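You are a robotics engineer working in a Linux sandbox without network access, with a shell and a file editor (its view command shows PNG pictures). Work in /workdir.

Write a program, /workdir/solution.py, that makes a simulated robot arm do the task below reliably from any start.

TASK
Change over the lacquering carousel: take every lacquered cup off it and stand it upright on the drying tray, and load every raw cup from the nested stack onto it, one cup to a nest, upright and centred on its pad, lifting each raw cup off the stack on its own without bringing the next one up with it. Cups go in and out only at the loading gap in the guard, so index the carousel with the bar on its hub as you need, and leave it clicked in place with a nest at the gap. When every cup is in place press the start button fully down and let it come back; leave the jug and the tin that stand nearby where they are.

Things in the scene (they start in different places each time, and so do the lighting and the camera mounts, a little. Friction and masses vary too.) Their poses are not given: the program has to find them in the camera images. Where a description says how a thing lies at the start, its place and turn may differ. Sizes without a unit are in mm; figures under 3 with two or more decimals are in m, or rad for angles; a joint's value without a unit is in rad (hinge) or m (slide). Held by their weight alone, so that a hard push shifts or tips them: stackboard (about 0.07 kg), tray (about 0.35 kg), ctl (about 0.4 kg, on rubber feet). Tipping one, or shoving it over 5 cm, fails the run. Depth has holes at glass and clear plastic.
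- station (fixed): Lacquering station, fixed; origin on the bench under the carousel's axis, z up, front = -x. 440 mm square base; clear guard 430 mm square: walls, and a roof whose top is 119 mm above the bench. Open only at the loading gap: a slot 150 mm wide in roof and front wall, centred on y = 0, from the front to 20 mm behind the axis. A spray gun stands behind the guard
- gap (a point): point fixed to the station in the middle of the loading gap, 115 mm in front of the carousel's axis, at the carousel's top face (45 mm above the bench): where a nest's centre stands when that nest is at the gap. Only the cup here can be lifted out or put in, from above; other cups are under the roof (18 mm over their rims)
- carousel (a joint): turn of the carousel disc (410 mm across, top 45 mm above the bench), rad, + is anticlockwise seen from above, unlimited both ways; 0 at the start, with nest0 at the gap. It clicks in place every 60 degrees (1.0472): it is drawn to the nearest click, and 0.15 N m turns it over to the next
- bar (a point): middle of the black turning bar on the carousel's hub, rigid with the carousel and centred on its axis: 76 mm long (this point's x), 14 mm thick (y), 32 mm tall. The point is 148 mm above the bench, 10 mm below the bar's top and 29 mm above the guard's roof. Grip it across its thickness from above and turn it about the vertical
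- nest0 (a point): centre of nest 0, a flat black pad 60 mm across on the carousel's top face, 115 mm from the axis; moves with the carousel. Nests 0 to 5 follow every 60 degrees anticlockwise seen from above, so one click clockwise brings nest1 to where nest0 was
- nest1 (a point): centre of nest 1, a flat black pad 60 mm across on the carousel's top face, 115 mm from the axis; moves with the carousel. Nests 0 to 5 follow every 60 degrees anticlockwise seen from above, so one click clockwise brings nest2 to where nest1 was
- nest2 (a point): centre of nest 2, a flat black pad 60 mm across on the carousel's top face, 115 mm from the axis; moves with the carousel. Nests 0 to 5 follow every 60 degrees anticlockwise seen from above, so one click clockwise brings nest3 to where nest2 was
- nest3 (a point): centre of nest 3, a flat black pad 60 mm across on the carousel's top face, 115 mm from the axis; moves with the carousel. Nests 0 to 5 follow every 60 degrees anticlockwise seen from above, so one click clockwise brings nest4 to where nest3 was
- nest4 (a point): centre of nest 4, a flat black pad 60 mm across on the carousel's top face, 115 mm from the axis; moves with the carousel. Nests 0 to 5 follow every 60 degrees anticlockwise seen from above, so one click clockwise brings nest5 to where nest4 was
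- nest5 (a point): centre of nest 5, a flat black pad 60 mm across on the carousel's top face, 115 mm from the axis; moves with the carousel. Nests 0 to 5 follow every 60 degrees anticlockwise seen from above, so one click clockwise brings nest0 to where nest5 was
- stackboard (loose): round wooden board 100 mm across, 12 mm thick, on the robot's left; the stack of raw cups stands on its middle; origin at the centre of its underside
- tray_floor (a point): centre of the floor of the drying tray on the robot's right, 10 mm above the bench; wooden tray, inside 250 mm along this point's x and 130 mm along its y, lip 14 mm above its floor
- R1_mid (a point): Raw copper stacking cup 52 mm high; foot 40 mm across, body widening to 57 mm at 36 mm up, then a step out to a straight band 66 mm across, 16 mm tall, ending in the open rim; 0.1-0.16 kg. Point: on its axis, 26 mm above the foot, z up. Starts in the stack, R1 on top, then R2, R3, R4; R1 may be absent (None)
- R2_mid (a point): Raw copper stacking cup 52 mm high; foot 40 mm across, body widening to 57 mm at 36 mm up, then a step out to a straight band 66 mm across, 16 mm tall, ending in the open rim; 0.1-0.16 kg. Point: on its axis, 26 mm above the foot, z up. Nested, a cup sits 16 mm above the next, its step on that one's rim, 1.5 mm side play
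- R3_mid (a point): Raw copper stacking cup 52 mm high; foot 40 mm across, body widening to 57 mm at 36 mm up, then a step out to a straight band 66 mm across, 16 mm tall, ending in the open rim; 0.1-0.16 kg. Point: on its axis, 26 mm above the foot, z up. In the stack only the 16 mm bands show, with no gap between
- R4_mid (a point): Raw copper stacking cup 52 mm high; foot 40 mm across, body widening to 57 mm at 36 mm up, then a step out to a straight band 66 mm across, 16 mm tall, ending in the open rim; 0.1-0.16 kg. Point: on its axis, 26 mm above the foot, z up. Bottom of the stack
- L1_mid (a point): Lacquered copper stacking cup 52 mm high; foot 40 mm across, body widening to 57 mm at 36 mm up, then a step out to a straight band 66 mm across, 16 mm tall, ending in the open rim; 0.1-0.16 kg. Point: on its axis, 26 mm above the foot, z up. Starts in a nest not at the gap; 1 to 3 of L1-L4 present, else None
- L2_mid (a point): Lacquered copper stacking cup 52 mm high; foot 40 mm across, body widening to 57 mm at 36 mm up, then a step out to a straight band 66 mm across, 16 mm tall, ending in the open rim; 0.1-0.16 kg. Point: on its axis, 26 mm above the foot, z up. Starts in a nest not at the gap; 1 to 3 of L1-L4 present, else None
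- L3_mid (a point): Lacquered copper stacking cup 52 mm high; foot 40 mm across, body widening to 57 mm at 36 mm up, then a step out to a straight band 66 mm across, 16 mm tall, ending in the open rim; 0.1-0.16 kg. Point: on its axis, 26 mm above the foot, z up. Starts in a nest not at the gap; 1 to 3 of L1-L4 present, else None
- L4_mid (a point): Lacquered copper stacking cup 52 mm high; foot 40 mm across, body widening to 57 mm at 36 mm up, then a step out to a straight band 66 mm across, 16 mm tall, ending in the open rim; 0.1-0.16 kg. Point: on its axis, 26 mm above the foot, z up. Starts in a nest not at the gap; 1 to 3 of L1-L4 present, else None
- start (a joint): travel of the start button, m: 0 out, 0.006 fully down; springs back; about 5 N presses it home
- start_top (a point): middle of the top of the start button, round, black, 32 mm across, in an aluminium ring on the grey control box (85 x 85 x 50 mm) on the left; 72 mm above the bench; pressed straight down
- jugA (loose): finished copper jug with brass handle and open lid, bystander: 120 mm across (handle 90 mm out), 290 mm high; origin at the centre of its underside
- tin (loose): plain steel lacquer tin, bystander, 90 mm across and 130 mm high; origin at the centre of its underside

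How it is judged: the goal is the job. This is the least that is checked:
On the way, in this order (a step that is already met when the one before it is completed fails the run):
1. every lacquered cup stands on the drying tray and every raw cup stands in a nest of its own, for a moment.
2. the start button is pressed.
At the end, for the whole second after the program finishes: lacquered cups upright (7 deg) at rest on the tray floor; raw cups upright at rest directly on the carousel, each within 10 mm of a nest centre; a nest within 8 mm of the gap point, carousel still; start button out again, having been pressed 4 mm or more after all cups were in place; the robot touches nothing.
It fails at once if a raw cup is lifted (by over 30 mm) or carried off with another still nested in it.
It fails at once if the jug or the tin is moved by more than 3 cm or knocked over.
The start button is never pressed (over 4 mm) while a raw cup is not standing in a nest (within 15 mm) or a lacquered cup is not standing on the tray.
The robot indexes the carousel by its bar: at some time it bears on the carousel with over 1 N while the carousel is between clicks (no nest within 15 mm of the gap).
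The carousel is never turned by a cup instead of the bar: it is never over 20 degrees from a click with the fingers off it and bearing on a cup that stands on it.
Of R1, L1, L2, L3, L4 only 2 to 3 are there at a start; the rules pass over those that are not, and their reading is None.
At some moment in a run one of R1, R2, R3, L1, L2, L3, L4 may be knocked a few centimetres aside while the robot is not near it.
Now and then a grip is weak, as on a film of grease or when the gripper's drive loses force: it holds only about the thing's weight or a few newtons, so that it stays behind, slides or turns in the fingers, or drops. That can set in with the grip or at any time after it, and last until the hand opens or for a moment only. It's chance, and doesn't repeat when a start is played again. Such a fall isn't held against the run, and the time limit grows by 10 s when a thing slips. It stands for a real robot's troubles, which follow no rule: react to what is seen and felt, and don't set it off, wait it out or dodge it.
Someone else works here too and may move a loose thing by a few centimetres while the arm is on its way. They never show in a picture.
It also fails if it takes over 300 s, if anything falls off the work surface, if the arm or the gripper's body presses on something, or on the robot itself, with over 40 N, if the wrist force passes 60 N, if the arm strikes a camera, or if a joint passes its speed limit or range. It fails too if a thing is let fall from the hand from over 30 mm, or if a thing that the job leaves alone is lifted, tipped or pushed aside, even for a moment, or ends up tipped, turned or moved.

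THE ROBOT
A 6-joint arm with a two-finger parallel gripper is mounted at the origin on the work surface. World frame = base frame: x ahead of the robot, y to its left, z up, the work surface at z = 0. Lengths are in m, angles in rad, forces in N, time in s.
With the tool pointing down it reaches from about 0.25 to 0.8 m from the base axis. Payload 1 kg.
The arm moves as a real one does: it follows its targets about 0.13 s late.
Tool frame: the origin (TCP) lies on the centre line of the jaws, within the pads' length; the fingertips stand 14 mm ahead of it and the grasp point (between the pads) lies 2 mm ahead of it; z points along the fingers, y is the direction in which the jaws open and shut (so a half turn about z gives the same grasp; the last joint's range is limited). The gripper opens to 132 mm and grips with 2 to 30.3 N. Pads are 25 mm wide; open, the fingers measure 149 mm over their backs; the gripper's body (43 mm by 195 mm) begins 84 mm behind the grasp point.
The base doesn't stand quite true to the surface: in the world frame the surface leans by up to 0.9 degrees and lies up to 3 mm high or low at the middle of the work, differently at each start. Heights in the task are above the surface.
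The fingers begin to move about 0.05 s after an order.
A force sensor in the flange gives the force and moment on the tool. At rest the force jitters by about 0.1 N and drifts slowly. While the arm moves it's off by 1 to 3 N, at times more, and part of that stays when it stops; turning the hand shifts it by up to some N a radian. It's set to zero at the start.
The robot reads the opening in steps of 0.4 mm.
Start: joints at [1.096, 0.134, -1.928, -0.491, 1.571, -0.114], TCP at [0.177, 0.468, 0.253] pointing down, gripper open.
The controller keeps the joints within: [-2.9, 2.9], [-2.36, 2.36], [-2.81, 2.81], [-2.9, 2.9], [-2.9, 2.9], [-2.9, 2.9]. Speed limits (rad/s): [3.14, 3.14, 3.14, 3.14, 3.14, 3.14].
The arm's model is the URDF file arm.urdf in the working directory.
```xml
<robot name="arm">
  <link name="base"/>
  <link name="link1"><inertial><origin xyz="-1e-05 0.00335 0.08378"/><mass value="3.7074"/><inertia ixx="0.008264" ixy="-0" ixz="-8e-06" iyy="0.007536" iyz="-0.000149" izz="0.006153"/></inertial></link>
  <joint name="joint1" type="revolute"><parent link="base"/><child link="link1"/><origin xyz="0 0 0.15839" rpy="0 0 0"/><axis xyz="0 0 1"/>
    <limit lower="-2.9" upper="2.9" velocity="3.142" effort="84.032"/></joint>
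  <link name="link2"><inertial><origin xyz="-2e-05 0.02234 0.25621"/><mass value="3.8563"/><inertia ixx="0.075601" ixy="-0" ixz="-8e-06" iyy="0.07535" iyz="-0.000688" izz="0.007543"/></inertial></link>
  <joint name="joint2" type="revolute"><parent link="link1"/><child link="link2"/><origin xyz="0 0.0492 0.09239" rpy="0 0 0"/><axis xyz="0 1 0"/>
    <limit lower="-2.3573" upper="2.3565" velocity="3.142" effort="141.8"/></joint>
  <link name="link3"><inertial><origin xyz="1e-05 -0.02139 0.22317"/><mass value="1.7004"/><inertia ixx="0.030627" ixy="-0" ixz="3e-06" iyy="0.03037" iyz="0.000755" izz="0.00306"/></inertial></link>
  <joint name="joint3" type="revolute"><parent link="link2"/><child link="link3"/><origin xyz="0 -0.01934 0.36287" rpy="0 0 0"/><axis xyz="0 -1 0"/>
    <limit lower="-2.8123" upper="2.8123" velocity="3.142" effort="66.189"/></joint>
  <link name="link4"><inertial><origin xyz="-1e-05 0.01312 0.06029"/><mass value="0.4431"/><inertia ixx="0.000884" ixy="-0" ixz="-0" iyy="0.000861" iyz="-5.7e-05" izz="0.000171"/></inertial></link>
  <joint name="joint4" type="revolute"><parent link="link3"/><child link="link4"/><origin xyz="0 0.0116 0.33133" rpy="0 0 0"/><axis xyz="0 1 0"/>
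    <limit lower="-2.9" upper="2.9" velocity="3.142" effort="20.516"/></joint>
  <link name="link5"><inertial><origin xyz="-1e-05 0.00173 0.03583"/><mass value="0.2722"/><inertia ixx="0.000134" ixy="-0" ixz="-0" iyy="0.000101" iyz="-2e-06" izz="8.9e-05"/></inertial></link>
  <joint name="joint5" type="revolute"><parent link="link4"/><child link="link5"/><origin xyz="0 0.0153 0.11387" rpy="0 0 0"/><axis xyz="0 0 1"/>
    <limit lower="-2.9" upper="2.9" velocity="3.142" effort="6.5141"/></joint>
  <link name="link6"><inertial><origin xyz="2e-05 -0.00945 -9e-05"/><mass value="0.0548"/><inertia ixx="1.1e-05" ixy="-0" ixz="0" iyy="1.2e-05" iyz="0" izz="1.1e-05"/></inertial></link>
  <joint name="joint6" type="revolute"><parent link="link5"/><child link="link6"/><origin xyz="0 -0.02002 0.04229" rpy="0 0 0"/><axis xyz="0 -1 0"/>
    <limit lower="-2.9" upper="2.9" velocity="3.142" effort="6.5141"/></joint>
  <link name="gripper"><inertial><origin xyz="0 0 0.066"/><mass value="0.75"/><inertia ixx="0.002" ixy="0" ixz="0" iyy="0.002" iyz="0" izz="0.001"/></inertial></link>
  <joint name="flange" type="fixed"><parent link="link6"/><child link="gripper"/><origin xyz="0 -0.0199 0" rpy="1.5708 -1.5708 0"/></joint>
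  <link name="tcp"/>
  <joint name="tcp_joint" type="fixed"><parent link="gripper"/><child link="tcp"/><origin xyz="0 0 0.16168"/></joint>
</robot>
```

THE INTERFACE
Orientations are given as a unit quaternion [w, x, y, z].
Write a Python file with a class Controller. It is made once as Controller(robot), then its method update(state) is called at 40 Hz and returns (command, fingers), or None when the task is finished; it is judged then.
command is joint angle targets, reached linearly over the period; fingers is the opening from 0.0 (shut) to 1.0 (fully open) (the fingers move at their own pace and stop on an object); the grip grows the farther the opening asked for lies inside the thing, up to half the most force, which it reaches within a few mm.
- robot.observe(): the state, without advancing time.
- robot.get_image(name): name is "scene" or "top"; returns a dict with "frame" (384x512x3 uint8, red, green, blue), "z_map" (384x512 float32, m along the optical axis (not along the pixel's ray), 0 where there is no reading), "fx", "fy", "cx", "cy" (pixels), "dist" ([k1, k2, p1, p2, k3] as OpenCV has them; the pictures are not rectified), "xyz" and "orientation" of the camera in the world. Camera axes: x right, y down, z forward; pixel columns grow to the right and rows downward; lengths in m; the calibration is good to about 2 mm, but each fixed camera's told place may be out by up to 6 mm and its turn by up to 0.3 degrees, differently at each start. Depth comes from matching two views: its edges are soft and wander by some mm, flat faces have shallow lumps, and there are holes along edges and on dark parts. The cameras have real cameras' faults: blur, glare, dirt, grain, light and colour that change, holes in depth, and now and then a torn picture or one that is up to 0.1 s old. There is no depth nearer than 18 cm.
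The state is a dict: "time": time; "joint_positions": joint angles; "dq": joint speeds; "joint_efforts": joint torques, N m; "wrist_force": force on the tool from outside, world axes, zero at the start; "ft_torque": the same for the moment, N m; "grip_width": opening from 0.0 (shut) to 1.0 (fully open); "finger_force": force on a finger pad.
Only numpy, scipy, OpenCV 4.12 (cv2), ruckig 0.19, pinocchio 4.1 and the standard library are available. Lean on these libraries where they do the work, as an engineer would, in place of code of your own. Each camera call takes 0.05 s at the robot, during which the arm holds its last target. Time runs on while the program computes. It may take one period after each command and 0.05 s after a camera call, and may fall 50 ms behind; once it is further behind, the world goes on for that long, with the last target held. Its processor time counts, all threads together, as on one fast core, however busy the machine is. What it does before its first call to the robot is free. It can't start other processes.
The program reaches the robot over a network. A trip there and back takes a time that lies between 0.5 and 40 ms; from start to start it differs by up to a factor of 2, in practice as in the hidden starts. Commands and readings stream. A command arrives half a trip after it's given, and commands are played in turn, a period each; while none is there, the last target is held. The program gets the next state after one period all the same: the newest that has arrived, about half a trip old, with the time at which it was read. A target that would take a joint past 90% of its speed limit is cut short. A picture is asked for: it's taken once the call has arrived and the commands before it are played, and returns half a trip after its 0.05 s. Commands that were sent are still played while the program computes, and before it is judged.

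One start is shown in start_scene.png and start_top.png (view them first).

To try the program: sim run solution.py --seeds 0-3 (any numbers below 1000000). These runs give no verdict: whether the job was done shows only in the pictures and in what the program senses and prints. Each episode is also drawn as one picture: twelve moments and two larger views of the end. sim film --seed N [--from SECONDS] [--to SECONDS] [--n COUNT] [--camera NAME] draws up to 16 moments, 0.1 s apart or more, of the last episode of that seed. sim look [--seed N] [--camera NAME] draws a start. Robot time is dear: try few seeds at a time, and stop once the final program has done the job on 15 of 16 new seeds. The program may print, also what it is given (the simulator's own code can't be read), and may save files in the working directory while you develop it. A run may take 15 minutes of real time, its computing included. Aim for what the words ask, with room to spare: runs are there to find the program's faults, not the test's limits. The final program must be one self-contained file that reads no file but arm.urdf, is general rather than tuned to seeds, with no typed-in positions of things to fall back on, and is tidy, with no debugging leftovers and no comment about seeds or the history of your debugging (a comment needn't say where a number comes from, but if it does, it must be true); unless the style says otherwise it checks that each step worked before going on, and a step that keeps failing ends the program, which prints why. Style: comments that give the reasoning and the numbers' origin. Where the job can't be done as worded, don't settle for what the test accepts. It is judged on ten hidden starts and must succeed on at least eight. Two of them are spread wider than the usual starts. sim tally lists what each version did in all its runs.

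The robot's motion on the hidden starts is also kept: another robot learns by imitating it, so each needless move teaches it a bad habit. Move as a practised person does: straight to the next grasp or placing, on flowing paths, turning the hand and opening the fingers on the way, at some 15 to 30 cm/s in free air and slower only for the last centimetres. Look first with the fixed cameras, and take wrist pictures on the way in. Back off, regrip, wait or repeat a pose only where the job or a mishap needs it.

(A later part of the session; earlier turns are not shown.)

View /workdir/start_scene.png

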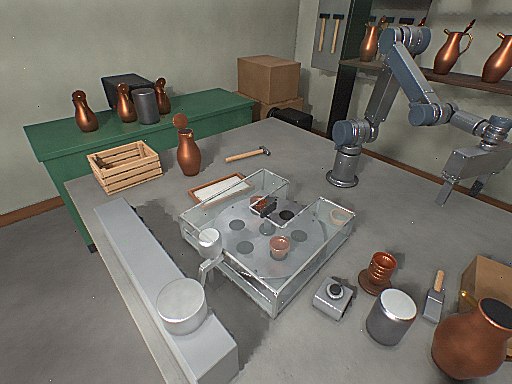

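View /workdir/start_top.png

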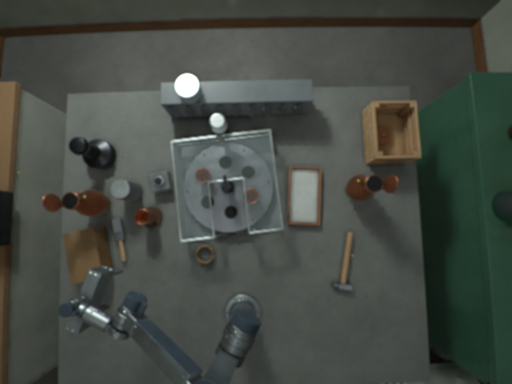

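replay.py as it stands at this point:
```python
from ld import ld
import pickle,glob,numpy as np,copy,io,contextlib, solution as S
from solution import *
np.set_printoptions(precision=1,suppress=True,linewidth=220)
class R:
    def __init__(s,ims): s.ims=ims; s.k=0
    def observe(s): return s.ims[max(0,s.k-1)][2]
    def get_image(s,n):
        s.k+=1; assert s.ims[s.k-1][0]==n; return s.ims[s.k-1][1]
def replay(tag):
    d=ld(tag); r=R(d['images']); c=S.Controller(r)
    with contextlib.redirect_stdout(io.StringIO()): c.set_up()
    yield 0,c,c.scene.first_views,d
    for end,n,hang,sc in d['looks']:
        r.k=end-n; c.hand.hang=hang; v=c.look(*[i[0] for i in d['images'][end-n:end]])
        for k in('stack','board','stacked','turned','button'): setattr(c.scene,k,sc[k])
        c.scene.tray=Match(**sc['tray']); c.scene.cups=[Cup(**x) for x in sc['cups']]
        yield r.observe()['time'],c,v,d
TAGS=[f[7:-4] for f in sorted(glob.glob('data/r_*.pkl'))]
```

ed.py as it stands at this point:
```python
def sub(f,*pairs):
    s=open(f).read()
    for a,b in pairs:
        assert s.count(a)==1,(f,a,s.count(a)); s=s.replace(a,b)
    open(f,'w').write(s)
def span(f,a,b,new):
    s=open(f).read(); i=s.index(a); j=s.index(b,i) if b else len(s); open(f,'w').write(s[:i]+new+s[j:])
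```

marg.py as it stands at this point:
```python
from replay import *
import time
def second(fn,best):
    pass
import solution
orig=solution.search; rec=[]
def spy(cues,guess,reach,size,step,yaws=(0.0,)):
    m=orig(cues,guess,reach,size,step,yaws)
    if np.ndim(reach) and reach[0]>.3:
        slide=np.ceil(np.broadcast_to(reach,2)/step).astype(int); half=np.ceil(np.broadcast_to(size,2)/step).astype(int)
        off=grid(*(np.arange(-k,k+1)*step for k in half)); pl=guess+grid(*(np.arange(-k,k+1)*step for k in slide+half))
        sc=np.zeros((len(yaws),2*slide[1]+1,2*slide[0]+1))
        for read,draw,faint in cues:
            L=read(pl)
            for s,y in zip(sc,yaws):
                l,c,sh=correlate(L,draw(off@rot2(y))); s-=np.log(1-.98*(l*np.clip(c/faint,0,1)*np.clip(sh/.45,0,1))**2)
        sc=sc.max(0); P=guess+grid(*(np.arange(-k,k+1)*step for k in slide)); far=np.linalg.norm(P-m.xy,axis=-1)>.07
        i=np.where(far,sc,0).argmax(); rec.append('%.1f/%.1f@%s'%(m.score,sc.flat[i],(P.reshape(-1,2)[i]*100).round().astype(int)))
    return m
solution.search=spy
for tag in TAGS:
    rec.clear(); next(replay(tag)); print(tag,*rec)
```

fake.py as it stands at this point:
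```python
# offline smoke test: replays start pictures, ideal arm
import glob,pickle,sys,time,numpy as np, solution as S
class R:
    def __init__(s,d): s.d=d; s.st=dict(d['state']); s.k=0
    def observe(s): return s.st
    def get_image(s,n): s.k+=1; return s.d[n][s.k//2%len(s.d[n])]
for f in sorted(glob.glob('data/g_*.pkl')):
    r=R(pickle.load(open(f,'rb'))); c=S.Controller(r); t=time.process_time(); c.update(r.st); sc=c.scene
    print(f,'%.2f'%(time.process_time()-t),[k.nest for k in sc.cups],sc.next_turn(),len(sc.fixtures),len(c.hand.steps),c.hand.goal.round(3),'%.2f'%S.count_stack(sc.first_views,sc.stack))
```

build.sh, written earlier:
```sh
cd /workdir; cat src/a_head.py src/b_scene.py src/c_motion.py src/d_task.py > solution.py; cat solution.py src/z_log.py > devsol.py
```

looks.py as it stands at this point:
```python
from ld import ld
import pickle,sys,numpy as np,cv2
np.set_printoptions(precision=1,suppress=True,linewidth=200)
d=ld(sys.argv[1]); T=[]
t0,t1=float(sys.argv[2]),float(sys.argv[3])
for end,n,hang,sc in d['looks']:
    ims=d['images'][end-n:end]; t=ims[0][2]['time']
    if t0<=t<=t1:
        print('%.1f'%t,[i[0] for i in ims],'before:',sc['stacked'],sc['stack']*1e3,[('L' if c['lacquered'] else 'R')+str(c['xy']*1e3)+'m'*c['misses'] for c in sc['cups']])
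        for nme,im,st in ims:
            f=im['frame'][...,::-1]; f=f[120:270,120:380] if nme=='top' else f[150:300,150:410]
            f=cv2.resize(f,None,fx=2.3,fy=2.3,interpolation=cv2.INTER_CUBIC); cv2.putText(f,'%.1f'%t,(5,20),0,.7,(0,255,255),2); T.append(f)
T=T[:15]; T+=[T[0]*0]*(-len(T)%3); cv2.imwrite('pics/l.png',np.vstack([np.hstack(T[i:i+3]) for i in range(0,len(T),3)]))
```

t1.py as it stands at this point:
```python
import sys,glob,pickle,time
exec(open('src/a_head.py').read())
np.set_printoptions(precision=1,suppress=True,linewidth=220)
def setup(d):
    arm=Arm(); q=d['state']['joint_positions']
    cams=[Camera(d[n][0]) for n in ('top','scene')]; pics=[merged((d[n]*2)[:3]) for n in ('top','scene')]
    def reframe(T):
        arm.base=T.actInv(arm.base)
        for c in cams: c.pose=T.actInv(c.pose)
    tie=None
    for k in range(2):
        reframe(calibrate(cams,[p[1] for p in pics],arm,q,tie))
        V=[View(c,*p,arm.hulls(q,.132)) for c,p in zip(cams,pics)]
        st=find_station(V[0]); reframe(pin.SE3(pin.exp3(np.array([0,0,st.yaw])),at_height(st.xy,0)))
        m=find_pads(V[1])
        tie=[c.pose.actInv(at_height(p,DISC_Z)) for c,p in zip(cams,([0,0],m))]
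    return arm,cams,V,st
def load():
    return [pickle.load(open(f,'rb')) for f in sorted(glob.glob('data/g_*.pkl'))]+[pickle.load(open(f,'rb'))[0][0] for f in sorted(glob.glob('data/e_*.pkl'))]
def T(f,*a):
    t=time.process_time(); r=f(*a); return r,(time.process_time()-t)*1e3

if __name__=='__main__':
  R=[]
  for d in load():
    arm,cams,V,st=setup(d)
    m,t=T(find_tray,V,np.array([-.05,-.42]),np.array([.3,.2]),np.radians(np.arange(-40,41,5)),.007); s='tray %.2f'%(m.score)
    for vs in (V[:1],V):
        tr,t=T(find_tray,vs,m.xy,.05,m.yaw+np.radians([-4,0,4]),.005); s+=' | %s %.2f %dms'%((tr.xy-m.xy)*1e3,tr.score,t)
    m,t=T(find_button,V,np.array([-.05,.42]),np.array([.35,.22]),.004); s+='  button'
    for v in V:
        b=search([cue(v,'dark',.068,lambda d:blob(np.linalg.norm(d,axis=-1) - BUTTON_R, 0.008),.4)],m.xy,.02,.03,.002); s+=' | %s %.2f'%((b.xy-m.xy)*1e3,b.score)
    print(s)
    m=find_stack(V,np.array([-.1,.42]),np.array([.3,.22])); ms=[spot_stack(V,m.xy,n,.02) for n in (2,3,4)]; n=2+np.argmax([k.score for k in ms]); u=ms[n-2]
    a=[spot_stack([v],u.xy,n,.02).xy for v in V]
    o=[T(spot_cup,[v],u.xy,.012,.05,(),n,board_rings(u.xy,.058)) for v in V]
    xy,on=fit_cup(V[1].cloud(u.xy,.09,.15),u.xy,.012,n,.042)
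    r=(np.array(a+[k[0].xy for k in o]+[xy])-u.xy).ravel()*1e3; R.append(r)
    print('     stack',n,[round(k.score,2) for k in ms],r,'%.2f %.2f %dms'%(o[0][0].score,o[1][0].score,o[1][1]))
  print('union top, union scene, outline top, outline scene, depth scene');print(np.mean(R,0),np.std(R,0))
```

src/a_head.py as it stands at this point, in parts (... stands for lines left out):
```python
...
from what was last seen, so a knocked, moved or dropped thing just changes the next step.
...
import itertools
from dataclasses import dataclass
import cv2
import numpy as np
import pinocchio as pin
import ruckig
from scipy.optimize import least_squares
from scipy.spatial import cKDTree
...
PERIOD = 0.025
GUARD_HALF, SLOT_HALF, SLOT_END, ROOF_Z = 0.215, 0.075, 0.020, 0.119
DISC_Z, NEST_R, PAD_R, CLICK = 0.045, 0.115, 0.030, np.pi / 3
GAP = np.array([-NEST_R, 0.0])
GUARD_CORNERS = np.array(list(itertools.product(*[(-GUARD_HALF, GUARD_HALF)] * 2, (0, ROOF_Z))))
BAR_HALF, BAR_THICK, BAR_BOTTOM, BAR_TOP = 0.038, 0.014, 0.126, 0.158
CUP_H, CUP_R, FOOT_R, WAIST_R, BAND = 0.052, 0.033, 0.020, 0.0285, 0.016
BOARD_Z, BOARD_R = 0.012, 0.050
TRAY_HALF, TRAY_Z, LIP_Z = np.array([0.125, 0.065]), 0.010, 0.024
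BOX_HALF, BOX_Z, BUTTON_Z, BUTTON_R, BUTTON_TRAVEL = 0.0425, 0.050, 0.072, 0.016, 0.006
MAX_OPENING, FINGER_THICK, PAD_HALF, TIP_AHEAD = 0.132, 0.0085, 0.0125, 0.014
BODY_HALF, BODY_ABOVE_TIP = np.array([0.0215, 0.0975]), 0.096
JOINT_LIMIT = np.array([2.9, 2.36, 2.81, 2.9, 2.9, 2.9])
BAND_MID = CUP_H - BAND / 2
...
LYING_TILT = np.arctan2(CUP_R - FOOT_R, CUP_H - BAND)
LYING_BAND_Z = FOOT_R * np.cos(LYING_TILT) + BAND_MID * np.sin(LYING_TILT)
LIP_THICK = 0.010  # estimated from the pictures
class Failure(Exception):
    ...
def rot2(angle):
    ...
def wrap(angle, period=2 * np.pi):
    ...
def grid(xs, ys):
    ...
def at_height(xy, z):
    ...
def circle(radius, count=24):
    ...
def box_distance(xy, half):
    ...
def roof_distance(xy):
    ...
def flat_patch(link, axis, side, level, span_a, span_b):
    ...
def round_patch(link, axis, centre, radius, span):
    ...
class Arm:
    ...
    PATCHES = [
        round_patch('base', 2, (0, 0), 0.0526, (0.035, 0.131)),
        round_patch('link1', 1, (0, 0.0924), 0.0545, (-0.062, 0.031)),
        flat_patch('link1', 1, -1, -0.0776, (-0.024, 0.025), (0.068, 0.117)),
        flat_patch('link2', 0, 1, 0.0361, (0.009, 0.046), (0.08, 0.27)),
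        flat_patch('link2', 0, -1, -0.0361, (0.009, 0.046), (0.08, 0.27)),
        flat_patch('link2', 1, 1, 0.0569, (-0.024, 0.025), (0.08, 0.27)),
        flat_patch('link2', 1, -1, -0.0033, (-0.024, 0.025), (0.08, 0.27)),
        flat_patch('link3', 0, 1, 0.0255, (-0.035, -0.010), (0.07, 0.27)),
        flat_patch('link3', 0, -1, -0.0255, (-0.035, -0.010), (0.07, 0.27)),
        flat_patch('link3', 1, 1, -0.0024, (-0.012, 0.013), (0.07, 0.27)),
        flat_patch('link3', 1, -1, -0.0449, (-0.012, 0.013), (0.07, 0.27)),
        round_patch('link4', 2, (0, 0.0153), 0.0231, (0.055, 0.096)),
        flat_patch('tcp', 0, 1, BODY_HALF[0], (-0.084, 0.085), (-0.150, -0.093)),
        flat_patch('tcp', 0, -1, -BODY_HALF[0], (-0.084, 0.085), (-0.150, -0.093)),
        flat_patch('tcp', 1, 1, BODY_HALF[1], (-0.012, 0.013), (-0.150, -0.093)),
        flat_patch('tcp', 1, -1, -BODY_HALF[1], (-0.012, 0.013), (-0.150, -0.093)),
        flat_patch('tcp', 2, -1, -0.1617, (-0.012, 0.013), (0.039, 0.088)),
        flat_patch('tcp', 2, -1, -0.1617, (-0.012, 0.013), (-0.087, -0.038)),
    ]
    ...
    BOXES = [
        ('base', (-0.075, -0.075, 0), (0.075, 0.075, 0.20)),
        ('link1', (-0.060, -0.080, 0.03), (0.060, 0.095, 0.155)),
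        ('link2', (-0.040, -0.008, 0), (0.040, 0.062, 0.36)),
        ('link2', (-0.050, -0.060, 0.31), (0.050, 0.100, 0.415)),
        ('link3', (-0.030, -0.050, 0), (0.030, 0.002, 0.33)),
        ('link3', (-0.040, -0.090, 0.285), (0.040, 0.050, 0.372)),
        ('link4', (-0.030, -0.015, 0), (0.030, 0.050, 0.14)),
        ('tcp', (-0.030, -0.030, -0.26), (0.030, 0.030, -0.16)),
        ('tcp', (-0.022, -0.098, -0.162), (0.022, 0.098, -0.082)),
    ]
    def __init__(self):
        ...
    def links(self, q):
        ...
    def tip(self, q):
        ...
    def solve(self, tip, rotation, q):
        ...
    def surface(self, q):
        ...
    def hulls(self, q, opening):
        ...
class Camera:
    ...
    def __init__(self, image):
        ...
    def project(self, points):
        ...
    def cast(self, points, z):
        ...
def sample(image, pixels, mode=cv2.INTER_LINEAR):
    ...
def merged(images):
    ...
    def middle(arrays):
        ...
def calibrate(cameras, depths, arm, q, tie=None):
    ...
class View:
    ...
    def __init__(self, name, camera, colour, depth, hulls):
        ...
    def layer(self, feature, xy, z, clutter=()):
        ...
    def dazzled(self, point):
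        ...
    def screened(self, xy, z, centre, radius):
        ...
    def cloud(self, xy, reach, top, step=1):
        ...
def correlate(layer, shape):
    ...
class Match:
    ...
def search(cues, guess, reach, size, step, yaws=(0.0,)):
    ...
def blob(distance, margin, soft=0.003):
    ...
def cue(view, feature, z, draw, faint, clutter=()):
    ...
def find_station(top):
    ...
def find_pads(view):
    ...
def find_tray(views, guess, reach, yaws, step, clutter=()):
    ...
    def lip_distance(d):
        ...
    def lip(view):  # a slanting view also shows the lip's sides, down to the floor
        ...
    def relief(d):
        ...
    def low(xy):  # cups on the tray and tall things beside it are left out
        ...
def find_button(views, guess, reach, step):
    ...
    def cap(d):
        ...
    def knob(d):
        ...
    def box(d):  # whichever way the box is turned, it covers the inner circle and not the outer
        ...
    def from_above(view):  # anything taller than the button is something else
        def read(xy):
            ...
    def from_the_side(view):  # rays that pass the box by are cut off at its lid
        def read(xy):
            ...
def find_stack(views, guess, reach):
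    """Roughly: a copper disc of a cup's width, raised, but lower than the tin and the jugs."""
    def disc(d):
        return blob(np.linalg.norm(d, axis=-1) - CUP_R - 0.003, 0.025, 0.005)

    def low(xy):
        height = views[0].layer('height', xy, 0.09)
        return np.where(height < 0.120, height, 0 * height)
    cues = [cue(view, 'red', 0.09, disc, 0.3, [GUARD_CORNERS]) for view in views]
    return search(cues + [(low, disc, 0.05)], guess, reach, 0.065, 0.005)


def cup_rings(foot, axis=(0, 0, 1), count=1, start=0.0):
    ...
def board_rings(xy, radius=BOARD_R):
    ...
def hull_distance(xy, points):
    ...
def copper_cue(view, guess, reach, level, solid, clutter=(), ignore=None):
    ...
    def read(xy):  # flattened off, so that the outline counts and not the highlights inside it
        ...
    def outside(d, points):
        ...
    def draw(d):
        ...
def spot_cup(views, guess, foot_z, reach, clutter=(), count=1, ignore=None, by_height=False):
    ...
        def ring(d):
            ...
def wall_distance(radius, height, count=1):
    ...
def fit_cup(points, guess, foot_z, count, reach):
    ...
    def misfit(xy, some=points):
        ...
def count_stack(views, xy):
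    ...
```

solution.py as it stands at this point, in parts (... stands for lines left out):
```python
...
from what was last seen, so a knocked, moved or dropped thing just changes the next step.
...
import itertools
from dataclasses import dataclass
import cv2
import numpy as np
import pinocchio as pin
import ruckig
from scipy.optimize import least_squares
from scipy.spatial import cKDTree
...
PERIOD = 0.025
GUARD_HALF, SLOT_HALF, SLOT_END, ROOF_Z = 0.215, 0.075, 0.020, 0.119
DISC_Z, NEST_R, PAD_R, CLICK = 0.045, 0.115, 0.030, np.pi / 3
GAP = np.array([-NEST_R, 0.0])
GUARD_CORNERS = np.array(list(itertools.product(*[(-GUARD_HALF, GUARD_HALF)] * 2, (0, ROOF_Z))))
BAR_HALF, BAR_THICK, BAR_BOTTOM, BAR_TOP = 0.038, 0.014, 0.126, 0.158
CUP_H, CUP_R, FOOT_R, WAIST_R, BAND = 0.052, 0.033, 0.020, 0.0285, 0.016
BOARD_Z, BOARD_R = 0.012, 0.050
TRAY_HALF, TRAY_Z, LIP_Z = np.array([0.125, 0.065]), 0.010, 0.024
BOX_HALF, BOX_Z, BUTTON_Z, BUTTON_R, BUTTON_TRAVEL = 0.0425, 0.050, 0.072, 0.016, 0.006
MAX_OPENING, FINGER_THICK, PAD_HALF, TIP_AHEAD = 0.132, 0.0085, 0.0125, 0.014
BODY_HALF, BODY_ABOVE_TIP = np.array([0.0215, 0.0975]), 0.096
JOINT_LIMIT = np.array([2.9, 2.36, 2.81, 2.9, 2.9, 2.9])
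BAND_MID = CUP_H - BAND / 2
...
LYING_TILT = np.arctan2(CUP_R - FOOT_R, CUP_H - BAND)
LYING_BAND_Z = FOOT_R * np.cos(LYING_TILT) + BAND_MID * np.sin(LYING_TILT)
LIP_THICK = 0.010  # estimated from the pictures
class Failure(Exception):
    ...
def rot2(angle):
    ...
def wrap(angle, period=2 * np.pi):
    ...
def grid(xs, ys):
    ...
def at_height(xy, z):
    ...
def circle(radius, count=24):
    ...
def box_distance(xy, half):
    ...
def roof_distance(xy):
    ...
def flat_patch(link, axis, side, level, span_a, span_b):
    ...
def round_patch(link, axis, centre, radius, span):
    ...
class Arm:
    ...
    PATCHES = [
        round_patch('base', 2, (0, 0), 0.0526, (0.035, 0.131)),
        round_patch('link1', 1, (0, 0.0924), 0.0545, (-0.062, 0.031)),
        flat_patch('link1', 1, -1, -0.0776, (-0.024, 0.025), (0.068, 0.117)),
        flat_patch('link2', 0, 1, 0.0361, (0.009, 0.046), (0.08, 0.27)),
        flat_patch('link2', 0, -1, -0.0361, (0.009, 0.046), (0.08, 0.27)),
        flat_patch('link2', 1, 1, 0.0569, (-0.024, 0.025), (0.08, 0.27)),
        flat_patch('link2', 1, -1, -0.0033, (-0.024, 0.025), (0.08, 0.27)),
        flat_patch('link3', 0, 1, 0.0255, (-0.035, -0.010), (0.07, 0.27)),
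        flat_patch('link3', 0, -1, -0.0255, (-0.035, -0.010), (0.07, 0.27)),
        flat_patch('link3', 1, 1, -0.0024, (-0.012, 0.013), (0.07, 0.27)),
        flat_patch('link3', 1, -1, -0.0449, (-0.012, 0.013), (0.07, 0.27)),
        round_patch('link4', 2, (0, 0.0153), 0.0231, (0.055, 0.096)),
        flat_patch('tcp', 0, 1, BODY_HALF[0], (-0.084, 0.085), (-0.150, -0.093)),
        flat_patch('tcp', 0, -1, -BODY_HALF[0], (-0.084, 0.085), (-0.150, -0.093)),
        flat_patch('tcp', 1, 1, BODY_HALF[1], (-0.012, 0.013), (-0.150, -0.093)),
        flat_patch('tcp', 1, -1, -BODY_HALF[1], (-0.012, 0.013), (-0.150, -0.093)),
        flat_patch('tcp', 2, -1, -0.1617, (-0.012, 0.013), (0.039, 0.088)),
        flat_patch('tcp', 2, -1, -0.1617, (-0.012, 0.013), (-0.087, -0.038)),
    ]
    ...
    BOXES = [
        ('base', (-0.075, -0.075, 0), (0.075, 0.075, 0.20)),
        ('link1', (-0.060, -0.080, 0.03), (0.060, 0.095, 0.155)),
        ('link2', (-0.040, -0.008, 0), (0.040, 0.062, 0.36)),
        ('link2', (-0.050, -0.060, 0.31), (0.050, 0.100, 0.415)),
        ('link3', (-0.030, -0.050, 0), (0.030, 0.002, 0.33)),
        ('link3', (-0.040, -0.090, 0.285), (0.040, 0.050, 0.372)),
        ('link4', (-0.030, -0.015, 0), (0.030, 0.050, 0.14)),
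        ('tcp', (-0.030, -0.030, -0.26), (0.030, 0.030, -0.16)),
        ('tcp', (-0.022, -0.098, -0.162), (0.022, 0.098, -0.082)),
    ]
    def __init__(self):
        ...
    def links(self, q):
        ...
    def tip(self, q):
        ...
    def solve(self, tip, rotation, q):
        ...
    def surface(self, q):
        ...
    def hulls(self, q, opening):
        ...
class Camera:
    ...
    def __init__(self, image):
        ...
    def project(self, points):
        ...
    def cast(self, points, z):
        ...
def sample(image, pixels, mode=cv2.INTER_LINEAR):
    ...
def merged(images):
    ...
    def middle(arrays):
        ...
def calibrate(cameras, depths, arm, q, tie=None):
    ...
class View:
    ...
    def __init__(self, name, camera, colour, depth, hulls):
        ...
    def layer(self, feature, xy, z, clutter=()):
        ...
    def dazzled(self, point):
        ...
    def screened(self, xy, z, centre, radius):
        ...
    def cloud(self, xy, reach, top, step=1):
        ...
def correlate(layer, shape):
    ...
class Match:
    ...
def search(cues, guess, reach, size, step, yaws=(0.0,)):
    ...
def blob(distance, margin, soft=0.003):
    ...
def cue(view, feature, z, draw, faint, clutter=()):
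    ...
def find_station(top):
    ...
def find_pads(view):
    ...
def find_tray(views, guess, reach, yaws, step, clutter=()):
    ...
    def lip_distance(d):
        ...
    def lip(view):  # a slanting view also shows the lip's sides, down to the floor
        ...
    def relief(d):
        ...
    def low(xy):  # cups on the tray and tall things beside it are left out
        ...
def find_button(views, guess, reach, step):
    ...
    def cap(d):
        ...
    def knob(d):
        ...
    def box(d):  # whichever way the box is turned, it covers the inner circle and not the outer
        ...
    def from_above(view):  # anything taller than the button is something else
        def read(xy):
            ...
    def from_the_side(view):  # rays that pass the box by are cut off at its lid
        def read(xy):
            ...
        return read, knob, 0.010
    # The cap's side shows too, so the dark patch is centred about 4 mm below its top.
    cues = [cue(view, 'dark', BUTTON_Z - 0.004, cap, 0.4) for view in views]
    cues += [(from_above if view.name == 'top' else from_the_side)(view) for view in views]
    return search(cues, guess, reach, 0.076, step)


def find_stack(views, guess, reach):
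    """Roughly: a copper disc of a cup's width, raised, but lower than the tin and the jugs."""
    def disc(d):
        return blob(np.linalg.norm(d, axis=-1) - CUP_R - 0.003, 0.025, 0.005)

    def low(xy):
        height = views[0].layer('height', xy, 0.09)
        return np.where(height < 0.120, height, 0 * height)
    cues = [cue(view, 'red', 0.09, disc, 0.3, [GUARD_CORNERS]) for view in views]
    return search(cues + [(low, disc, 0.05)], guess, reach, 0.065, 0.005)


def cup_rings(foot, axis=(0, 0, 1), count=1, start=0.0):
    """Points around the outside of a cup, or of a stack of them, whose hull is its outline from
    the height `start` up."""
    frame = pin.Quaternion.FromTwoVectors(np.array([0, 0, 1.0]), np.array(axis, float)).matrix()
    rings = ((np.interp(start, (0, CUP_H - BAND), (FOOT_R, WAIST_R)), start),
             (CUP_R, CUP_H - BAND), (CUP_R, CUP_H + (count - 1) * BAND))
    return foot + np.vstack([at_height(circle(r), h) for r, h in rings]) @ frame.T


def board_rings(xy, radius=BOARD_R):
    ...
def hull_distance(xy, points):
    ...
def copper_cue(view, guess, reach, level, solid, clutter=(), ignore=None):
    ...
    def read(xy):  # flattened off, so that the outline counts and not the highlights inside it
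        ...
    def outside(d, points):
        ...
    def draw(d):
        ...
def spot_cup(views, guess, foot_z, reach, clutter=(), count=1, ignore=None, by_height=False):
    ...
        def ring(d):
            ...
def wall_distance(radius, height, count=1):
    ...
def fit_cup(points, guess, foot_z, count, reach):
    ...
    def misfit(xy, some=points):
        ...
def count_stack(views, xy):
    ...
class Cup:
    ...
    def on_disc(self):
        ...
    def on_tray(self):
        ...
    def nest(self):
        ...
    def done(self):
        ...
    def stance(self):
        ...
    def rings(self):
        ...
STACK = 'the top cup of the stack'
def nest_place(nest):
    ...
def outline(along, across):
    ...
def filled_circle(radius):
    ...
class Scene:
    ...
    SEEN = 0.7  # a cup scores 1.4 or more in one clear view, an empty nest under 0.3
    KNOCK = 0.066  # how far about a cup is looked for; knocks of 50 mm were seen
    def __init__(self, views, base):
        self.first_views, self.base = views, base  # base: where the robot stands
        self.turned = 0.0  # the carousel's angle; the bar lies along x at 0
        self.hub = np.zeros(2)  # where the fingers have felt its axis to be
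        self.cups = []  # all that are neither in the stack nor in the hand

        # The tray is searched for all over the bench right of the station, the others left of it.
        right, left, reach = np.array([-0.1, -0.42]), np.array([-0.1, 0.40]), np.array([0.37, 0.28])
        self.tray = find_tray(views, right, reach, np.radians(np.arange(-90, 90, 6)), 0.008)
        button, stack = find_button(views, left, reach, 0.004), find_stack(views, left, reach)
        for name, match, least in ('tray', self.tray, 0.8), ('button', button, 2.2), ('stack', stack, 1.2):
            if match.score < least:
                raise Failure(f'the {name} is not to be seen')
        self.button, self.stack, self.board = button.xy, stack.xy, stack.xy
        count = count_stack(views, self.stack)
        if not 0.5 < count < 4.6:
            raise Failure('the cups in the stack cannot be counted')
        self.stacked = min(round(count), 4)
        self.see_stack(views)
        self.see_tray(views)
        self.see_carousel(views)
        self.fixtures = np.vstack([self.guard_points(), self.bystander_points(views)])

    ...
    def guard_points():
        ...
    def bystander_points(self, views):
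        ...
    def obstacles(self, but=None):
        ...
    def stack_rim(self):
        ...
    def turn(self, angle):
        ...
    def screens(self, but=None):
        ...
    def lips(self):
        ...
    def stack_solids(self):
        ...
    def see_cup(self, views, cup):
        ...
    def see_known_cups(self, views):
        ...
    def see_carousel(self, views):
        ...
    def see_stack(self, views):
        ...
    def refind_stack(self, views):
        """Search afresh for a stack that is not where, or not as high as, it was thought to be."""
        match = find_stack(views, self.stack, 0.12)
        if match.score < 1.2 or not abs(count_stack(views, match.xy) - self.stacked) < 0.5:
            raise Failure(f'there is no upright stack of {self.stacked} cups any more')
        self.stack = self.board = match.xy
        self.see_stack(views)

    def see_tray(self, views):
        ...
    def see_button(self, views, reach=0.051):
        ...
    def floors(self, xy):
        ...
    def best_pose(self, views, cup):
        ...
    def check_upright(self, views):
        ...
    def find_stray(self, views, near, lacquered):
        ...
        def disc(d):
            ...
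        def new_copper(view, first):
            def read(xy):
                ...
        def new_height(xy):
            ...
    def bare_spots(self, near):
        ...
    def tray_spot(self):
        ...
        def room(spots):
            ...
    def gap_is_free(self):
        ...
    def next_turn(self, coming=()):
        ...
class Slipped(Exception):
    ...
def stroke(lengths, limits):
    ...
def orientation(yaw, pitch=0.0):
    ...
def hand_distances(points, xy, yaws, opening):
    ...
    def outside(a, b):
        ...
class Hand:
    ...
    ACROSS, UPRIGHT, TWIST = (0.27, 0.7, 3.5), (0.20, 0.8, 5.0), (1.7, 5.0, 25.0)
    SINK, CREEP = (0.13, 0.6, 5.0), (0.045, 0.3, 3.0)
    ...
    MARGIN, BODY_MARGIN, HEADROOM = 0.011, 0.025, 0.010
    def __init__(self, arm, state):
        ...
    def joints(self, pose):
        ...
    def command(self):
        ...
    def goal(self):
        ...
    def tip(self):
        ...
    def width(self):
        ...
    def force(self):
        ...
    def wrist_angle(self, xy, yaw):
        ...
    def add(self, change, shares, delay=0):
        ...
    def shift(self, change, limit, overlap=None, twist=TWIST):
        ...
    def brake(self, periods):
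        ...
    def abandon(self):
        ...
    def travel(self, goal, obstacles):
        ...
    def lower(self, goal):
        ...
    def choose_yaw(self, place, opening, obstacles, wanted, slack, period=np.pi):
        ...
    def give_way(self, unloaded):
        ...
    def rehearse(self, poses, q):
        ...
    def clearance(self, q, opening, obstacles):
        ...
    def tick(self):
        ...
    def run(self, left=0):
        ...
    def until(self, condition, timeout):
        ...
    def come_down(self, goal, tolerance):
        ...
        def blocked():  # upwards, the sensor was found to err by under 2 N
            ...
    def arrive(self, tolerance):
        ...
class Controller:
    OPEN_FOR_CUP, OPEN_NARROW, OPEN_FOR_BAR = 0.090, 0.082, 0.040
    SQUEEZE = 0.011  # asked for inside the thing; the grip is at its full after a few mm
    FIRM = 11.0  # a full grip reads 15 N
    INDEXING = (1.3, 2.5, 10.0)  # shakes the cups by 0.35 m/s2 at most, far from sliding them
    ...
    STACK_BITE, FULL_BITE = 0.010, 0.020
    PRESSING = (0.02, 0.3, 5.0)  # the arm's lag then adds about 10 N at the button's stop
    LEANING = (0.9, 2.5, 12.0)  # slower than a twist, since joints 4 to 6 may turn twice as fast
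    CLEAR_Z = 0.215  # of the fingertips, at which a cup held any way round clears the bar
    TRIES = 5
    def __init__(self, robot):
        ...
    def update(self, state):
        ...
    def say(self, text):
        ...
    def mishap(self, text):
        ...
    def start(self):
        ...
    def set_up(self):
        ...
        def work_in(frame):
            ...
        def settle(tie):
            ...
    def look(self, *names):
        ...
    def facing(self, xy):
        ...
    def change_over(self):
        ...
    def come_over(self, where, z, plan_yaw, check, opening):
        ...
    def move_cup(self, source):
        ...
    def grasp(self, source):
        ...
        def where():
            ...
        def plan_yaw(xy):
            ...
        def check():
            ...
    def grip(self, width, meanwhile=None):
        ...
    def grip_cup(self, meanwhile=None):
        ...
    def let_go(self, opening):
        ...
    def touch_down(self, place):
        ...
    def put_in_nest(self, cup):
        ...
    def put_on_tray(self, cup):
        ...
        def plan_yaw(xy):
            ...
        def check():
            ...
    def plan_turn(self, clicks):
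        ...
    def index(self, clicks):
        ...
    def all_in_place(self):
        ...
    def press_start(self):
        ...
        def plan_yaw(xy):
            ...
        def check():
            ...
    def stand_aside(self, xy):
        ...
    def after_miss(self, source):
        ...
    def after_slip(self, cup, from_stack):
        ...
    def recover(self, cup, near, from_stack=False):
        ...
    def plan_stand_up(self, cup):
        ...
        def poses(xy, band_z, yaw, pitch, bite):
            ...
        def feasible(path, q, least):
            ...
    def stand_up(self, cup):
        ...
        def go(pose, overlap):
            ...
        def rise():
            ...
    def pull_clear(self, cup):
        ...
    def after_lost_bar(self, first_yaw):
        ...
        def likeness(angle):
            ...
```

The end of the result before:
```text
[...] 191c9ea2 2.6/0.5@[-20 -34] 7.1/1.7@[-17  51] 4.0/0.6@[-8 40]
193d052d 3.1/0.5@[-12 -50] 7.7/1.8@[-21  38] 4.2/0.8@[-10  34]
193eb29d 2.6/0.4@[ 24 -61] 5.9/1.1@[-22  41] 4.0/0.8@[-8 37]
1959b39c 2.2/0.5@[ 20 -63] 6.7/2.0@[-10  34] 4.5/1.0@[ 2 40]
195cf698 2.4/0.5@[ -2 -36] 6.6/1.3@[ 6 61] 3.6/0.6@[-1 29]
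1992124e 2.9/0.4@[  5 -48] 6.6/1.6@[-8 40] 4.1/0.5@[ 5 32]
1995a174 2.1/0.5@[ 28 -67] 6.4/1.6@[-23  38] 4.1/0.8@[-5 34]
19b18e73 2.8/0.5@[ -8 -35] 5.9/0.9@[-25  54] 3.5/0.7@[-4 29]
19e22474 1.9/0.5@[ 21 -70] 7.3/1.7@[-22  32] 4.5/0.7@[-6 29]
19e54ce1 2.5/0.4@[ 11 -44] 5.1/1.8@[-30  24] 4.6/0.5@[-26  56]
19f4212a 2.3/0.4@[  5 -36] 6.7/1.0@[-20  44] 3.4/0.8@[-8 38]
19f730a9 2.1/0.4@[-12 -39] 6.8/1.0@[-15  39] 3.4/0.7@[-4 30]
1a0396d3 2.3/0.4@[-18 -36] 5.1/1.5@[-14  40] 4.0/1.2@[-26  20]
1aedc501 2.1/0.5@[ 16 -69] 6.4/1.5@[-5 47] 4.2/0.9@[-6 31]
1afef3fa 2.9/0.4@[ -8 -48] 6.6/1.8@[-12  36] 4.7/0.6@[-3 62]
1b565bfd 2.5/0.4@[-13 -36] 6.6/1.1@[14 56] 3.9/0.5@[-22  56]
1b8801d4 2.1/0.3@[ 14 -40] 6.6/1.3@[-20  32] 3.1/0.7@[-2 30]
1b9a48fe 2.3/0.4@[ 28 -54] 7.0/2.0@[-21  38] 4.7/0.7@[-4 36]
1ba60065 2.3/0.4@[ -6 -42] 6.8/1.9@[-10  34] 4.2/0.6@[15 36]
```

```bash
cd /workdir && export OMP_NUM_THREADS=1; python3 - <<'E'
from replay import *
t,c,v,d=next(replay('189a23c3'))
T=[]
for w in v:
    f=w.colour[...,::-1].copy()
    for p in ([-.25,.14,.09],[*c.scene.stack,.09]):
        u=w.camera.project(np.array(p))[0]; cv2.circle(f,tuple(int(x) for x in u),14,(0,255,0),1)
    T.append(cv2.resize(f,None,fx=1.7,fy=1.7))
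cv2.imwrite('pics/l.png',np.hstack(T))
E
```

View /workdir/pics/l.png

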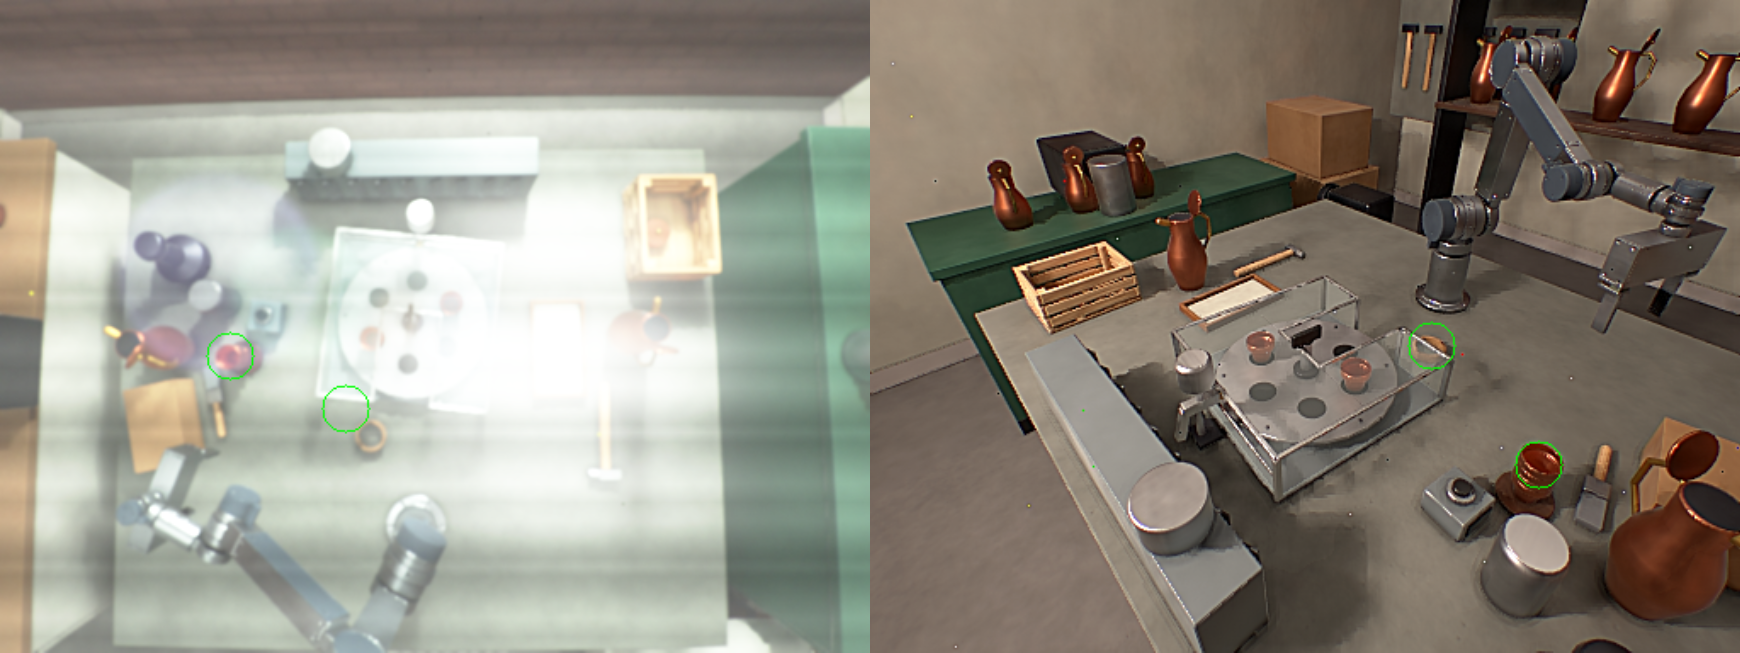

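```bash
cd /workdir && export OMP_NUM_THREADS=1 OPENBLAS_NUM_THREADS=1; python3 - <<'E'
from ed import *
sub('src/a_head.py',
("""    cues = [cue(view, 'red', 0.09, disc, 0.3, [GUARD_CORNERS]) for view in views]
""","""
    def raised_copper(view):  # wood and brass lying on the bench are just as red
        def read(xy):
            red = view.layer('red', xy, 0.09, [GUARD_CORNERS])
            return np.where(view.layer('height', xy, 0.09) < 0.030, np.minimum(red, np.nanmedian(red)), red)
        return read, disc, 0.3
    cues = [raised_copper(view) for view in views]
"""))
E
sh build.sh; python3 marg.py | awk '{print $1,$(NF-2),$(NF-1),$NF}'; cat > st1.py <<'E'
from replay import *
for tag in TAGS:
    out={}
    for t,c,v,d in replay(tag):
        s=c.scene; st=c.robot.observe(); tip=c.arm.tip(np.array(st['joint_positions']))
        if len(v)==2 and s.stacked and tip[1]<.1:
            m=find_stack(v,s.stack,.12); out[s.stacked]='%.1f(%.0f)'%(m.score,1e3*np.linalg.norm(m.xy-s.stack))
    if out: print(tag,out)
E
python3 st1.py; python3 fake.py | grep pkl | cut -c1-50
```

```text
17ea48b3 4.3/0.6@[ 4 30]
188dc5d6 33] 4.7/0.6@[-7 40]
189a23c3 47] 2.7/0.9@[-3 39]
18f58c67 32] 4.2/0.7@[-9 34]
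190e99c3 30] 4.6/0.8@[-5 36]
191c9ea2 51] 4.7/0.6@[-8 40]
193d052d 38] 4.9/0.8@[-10 34]
193eb29d 41] 4.4/0.8@[-8 37]
1959b39c 4.9/1.0@[ 2 40]
195cf698 61] 3.9/0.6@[-1 29]
1992124e 4.4/0.5@[ 5 32]
1995a174 38] 4.7/0.8@[-5 34]
19b18e73 54] 3.7/0.7@[-4 29]
19e22474 32] 5.0/0.7@[-6 29]
19e54ce1 24] 5.1/0.5@[-26 56]
19f4212a 44] 3.9/0.8@[-8 38]
19f730a9 39] 3.6/0.7@[-4 30]
1a0396d3 4.7/0.6@[ 2 29]
1aedc501 47] 4.8/0.9@[-6 31]
1afef3fa 36] 5.1/0.6@[-3 62]
1b565bfd 56] 4.2/0.5@[-22 56]
1b8801d4 32] 3.5/0.7@[-2 30]
1b9a48fe 38] 5.2/0.7@[-4 36]
1ba60065 34] 4.6/0.6@[15 36]
17ea48b3 {2: '2.5(7)'}
193d052d {2: '3.0(10)'}
193eb29d {3: '4.7(5)'}
1995a174 {2: '3.6(11)', 1: '1.2(40)'}
19b18e73 {3: '4.7(4)'}
19f4212a {3: '3.3(1)'}
1aedc501 {2: '3.7(10)'}
1afef3fa {2: '2.8(8)'}
1ba60065 {2: '2.7(11)', 1: '0.7(33)'}
data/g_17ea48b3.pkl 1.19 [4, 5] 1 3425 80 [-0.053 
data/g_189a23c3.pkl 1.09 [2, 5] 1 3457 69 [-0.147 
data/g_18de9995.pkl 1.09 [1, 2] 1 3542 72 [-0.198 
data/g_18f58c67.pkl 1.01 [4] -1 3440 58 [-0.247  0
data/g_190e99c3.pkl 1.13 [2, 4, 5] 1 3495 58 [-0.2
data/g_191c9ea2.pkl 1.06 [2, 4, 5] 1 3119 61 [-0.1
data/g_193eb29d.pkl 1.10 [5] 1 3474 61 [-0.242  0.
data/g_195cf698.pkl 1.01 [5] 1 3448 69 [-0.188  0.
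data/g_1992124e.pkl 1.06 [2, 4, 5] 1 3407 61 [-0.0
data/g_19b18e73.pkl 0.81 [1] 1 3419 68 [-0.158  0.
data/g_19f730a9.pkl 0.86 [2, 4] -1 3409 61 [-0.168
data/g_1a0396d3.pkl 1.20 [1, 2] -1 3402 62 [-0.157
data/g_1aedc501.pkl 1.19 [1, 2] -1 3629 79 [-0.045
data/g_1b565bfd.pkl 1.22 [2, 5] 1 3446 64 [-0.169 
data/g_1b9a48fe.pkl 1.24 [1, 5] -1 3183 69 [-0.213
data/g_1ba60065.pkl 1.26 [2, 4] -1 3380 67 [-0.092
```

```bash
cd /workdir && export OMP_NUM_THREADS=1 OPENBLAS_NUM_THREADS=1; python3 - <<'E'
from ed import *
span('src/a_head.py',"def find_stack(","def cup_rings(",'''def find_stack(views, guess, reach, count):
    """Roughly: a copper disc of a cup's width, raised, but lower than the tin and the jugs."""
    level = BOARD_Z + CUP_H + (count - 2) * BAND  # the lower edge of the top cup's band

    def disc(d):
        return blob(np.linalg.norm(d, axis=-1) - CUP_R - 0.003, 0.025, 0.005)

    def low(xy):
        height = views[0].layer('height', xy, level)
        return np.where(height < 0.120, height, 0 * height)

    def raised_copper(view):  # wood and brass lying on the bench are just as red
        def read(xy):
            red = view.layer('red', xy, level, [GUARD_CORNERS])
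            flat = view.layer('height', xy, level) < level / 3
            return np.where(flat, np.minimum(red, np.nanmedian(red)), red)
        return read, disc, 0.3
    cues = [raised_copper(view) for view in views]
    return search(cues + [(low, disc, 0.55 * level)], guess, reach, 0.065, 0.005)


''')
sub('src/b_scene.py',("find_stack(views, left, reach)","find_stack(views, left, reach, 3.5)"),("find_stack(views, self.stack, 0.12)","find_stack(views, self.stack, 0.12, self.stacked)"))
E
sh build.sh; sed -n '/^def find_stack/,/^def hull_dist/p' solution.py | tail -22; sed -i 's/s.stack,.12)/s.stack,.12,s.stacked)/' st1.py; python3 st1.py;  python3 marg.py | awk '{print $1,$(NF-1),$NF}'
```

```text
            red = view.layer('red', xy, level, [GUARD_CORNERS])
            flat = view.layer('height', xy, level) < level / 3
            return np.where(flat, np.minimum(red, np.nanmedian(red)), red)
        return read, disc, 0.3
    cues = [raised_copper(view) for view in views]
    return search(cues + [(low, disc, 0.55 * level)], guess, reach, 0.065, 0.005)


def cup_rings(foot, axis=(0, 0, 1), count=1, start=0.0):
    """Points around the outside of a cup, or of a stack of them, whose hull is its outline from
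    the height `start` up."""
    frame = pin.Quaternion.FromTwoVectors(np.array([0, 0, 1.0]), np.array(axis, float)).matrix()
    rings = ((np.interp(start, (0, CUP_H - BAND), (FOOT_R, WAIST_R)), start),
             (CUP_R, CUP_H - BAND), (CUP_R, CUP_H + (count - 1) * BAND))
    return foot + np.vstack([at_height(circle(r), h) for r, h in rings]) @ frame.T


def board_rings(xy, radius=BOARD_R):
    return np.vstack([at_height(xy + circle(radius), z) for z in (0, BOARD_Z)])


def hull_distance(xy, points):
17ea48b3 {2: '4.5(1)'}
193d052d {2: '4.4(1)'}
193eb29d {3: '4.5(2)'}
1995a174 {2: '4.7(2)', 1: '3.9(2)'}
19b18e73 {3: '4.4(1)'}
19f4212a {3: '3.1(2)'}
1aedc501 {2: '5.0(0)'}
1afef3fa {2: '5.1(0)'}
1ba60065 {2: '4.2(1)', 1: '1.6(5)'}
17ea48b3 4 30]
188dc5d6 4.5/0.6@[-7 40]
189a23c3 2.6/1.0@[-3 39]
18f58c67 4.1/0.7@[-9 34]
190e99c3 4.6/0.9@[-5 36]
191c9ea2 4.8/0.6@[-8 40]
193d052d 4.8/0.8@[-10 34]
193eb29d 4.3/0.9@[-8 37]
1959b39c 2 40]
195cf698 3.8/0.6@[-1 29]
1992124e 5 32]
1995a174 4.7/0.9@[-5 34]
19b18e73 3.6/0.8@[-4 30]
19e22474 5.0/0.7@[-6 29]
19e54ce1 5.1/0.5@[-14 34]
19f4212a 3.6/0.9@[-8 38]
19f730a9 3.7/0.8@[-4 30]
1a0396d3 2 29]
1aedc501 4.9/1.0@[-6 31]
1afef3fa 5.1/0.6@[-3 62]
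1b565bfd 4.1/0.5@[-22 56]
1b8801d4 3.5/0.8@[-2 30]
1b9a48fe 5.1/0.8@[-4 36]
1ba60065 2 30]
```

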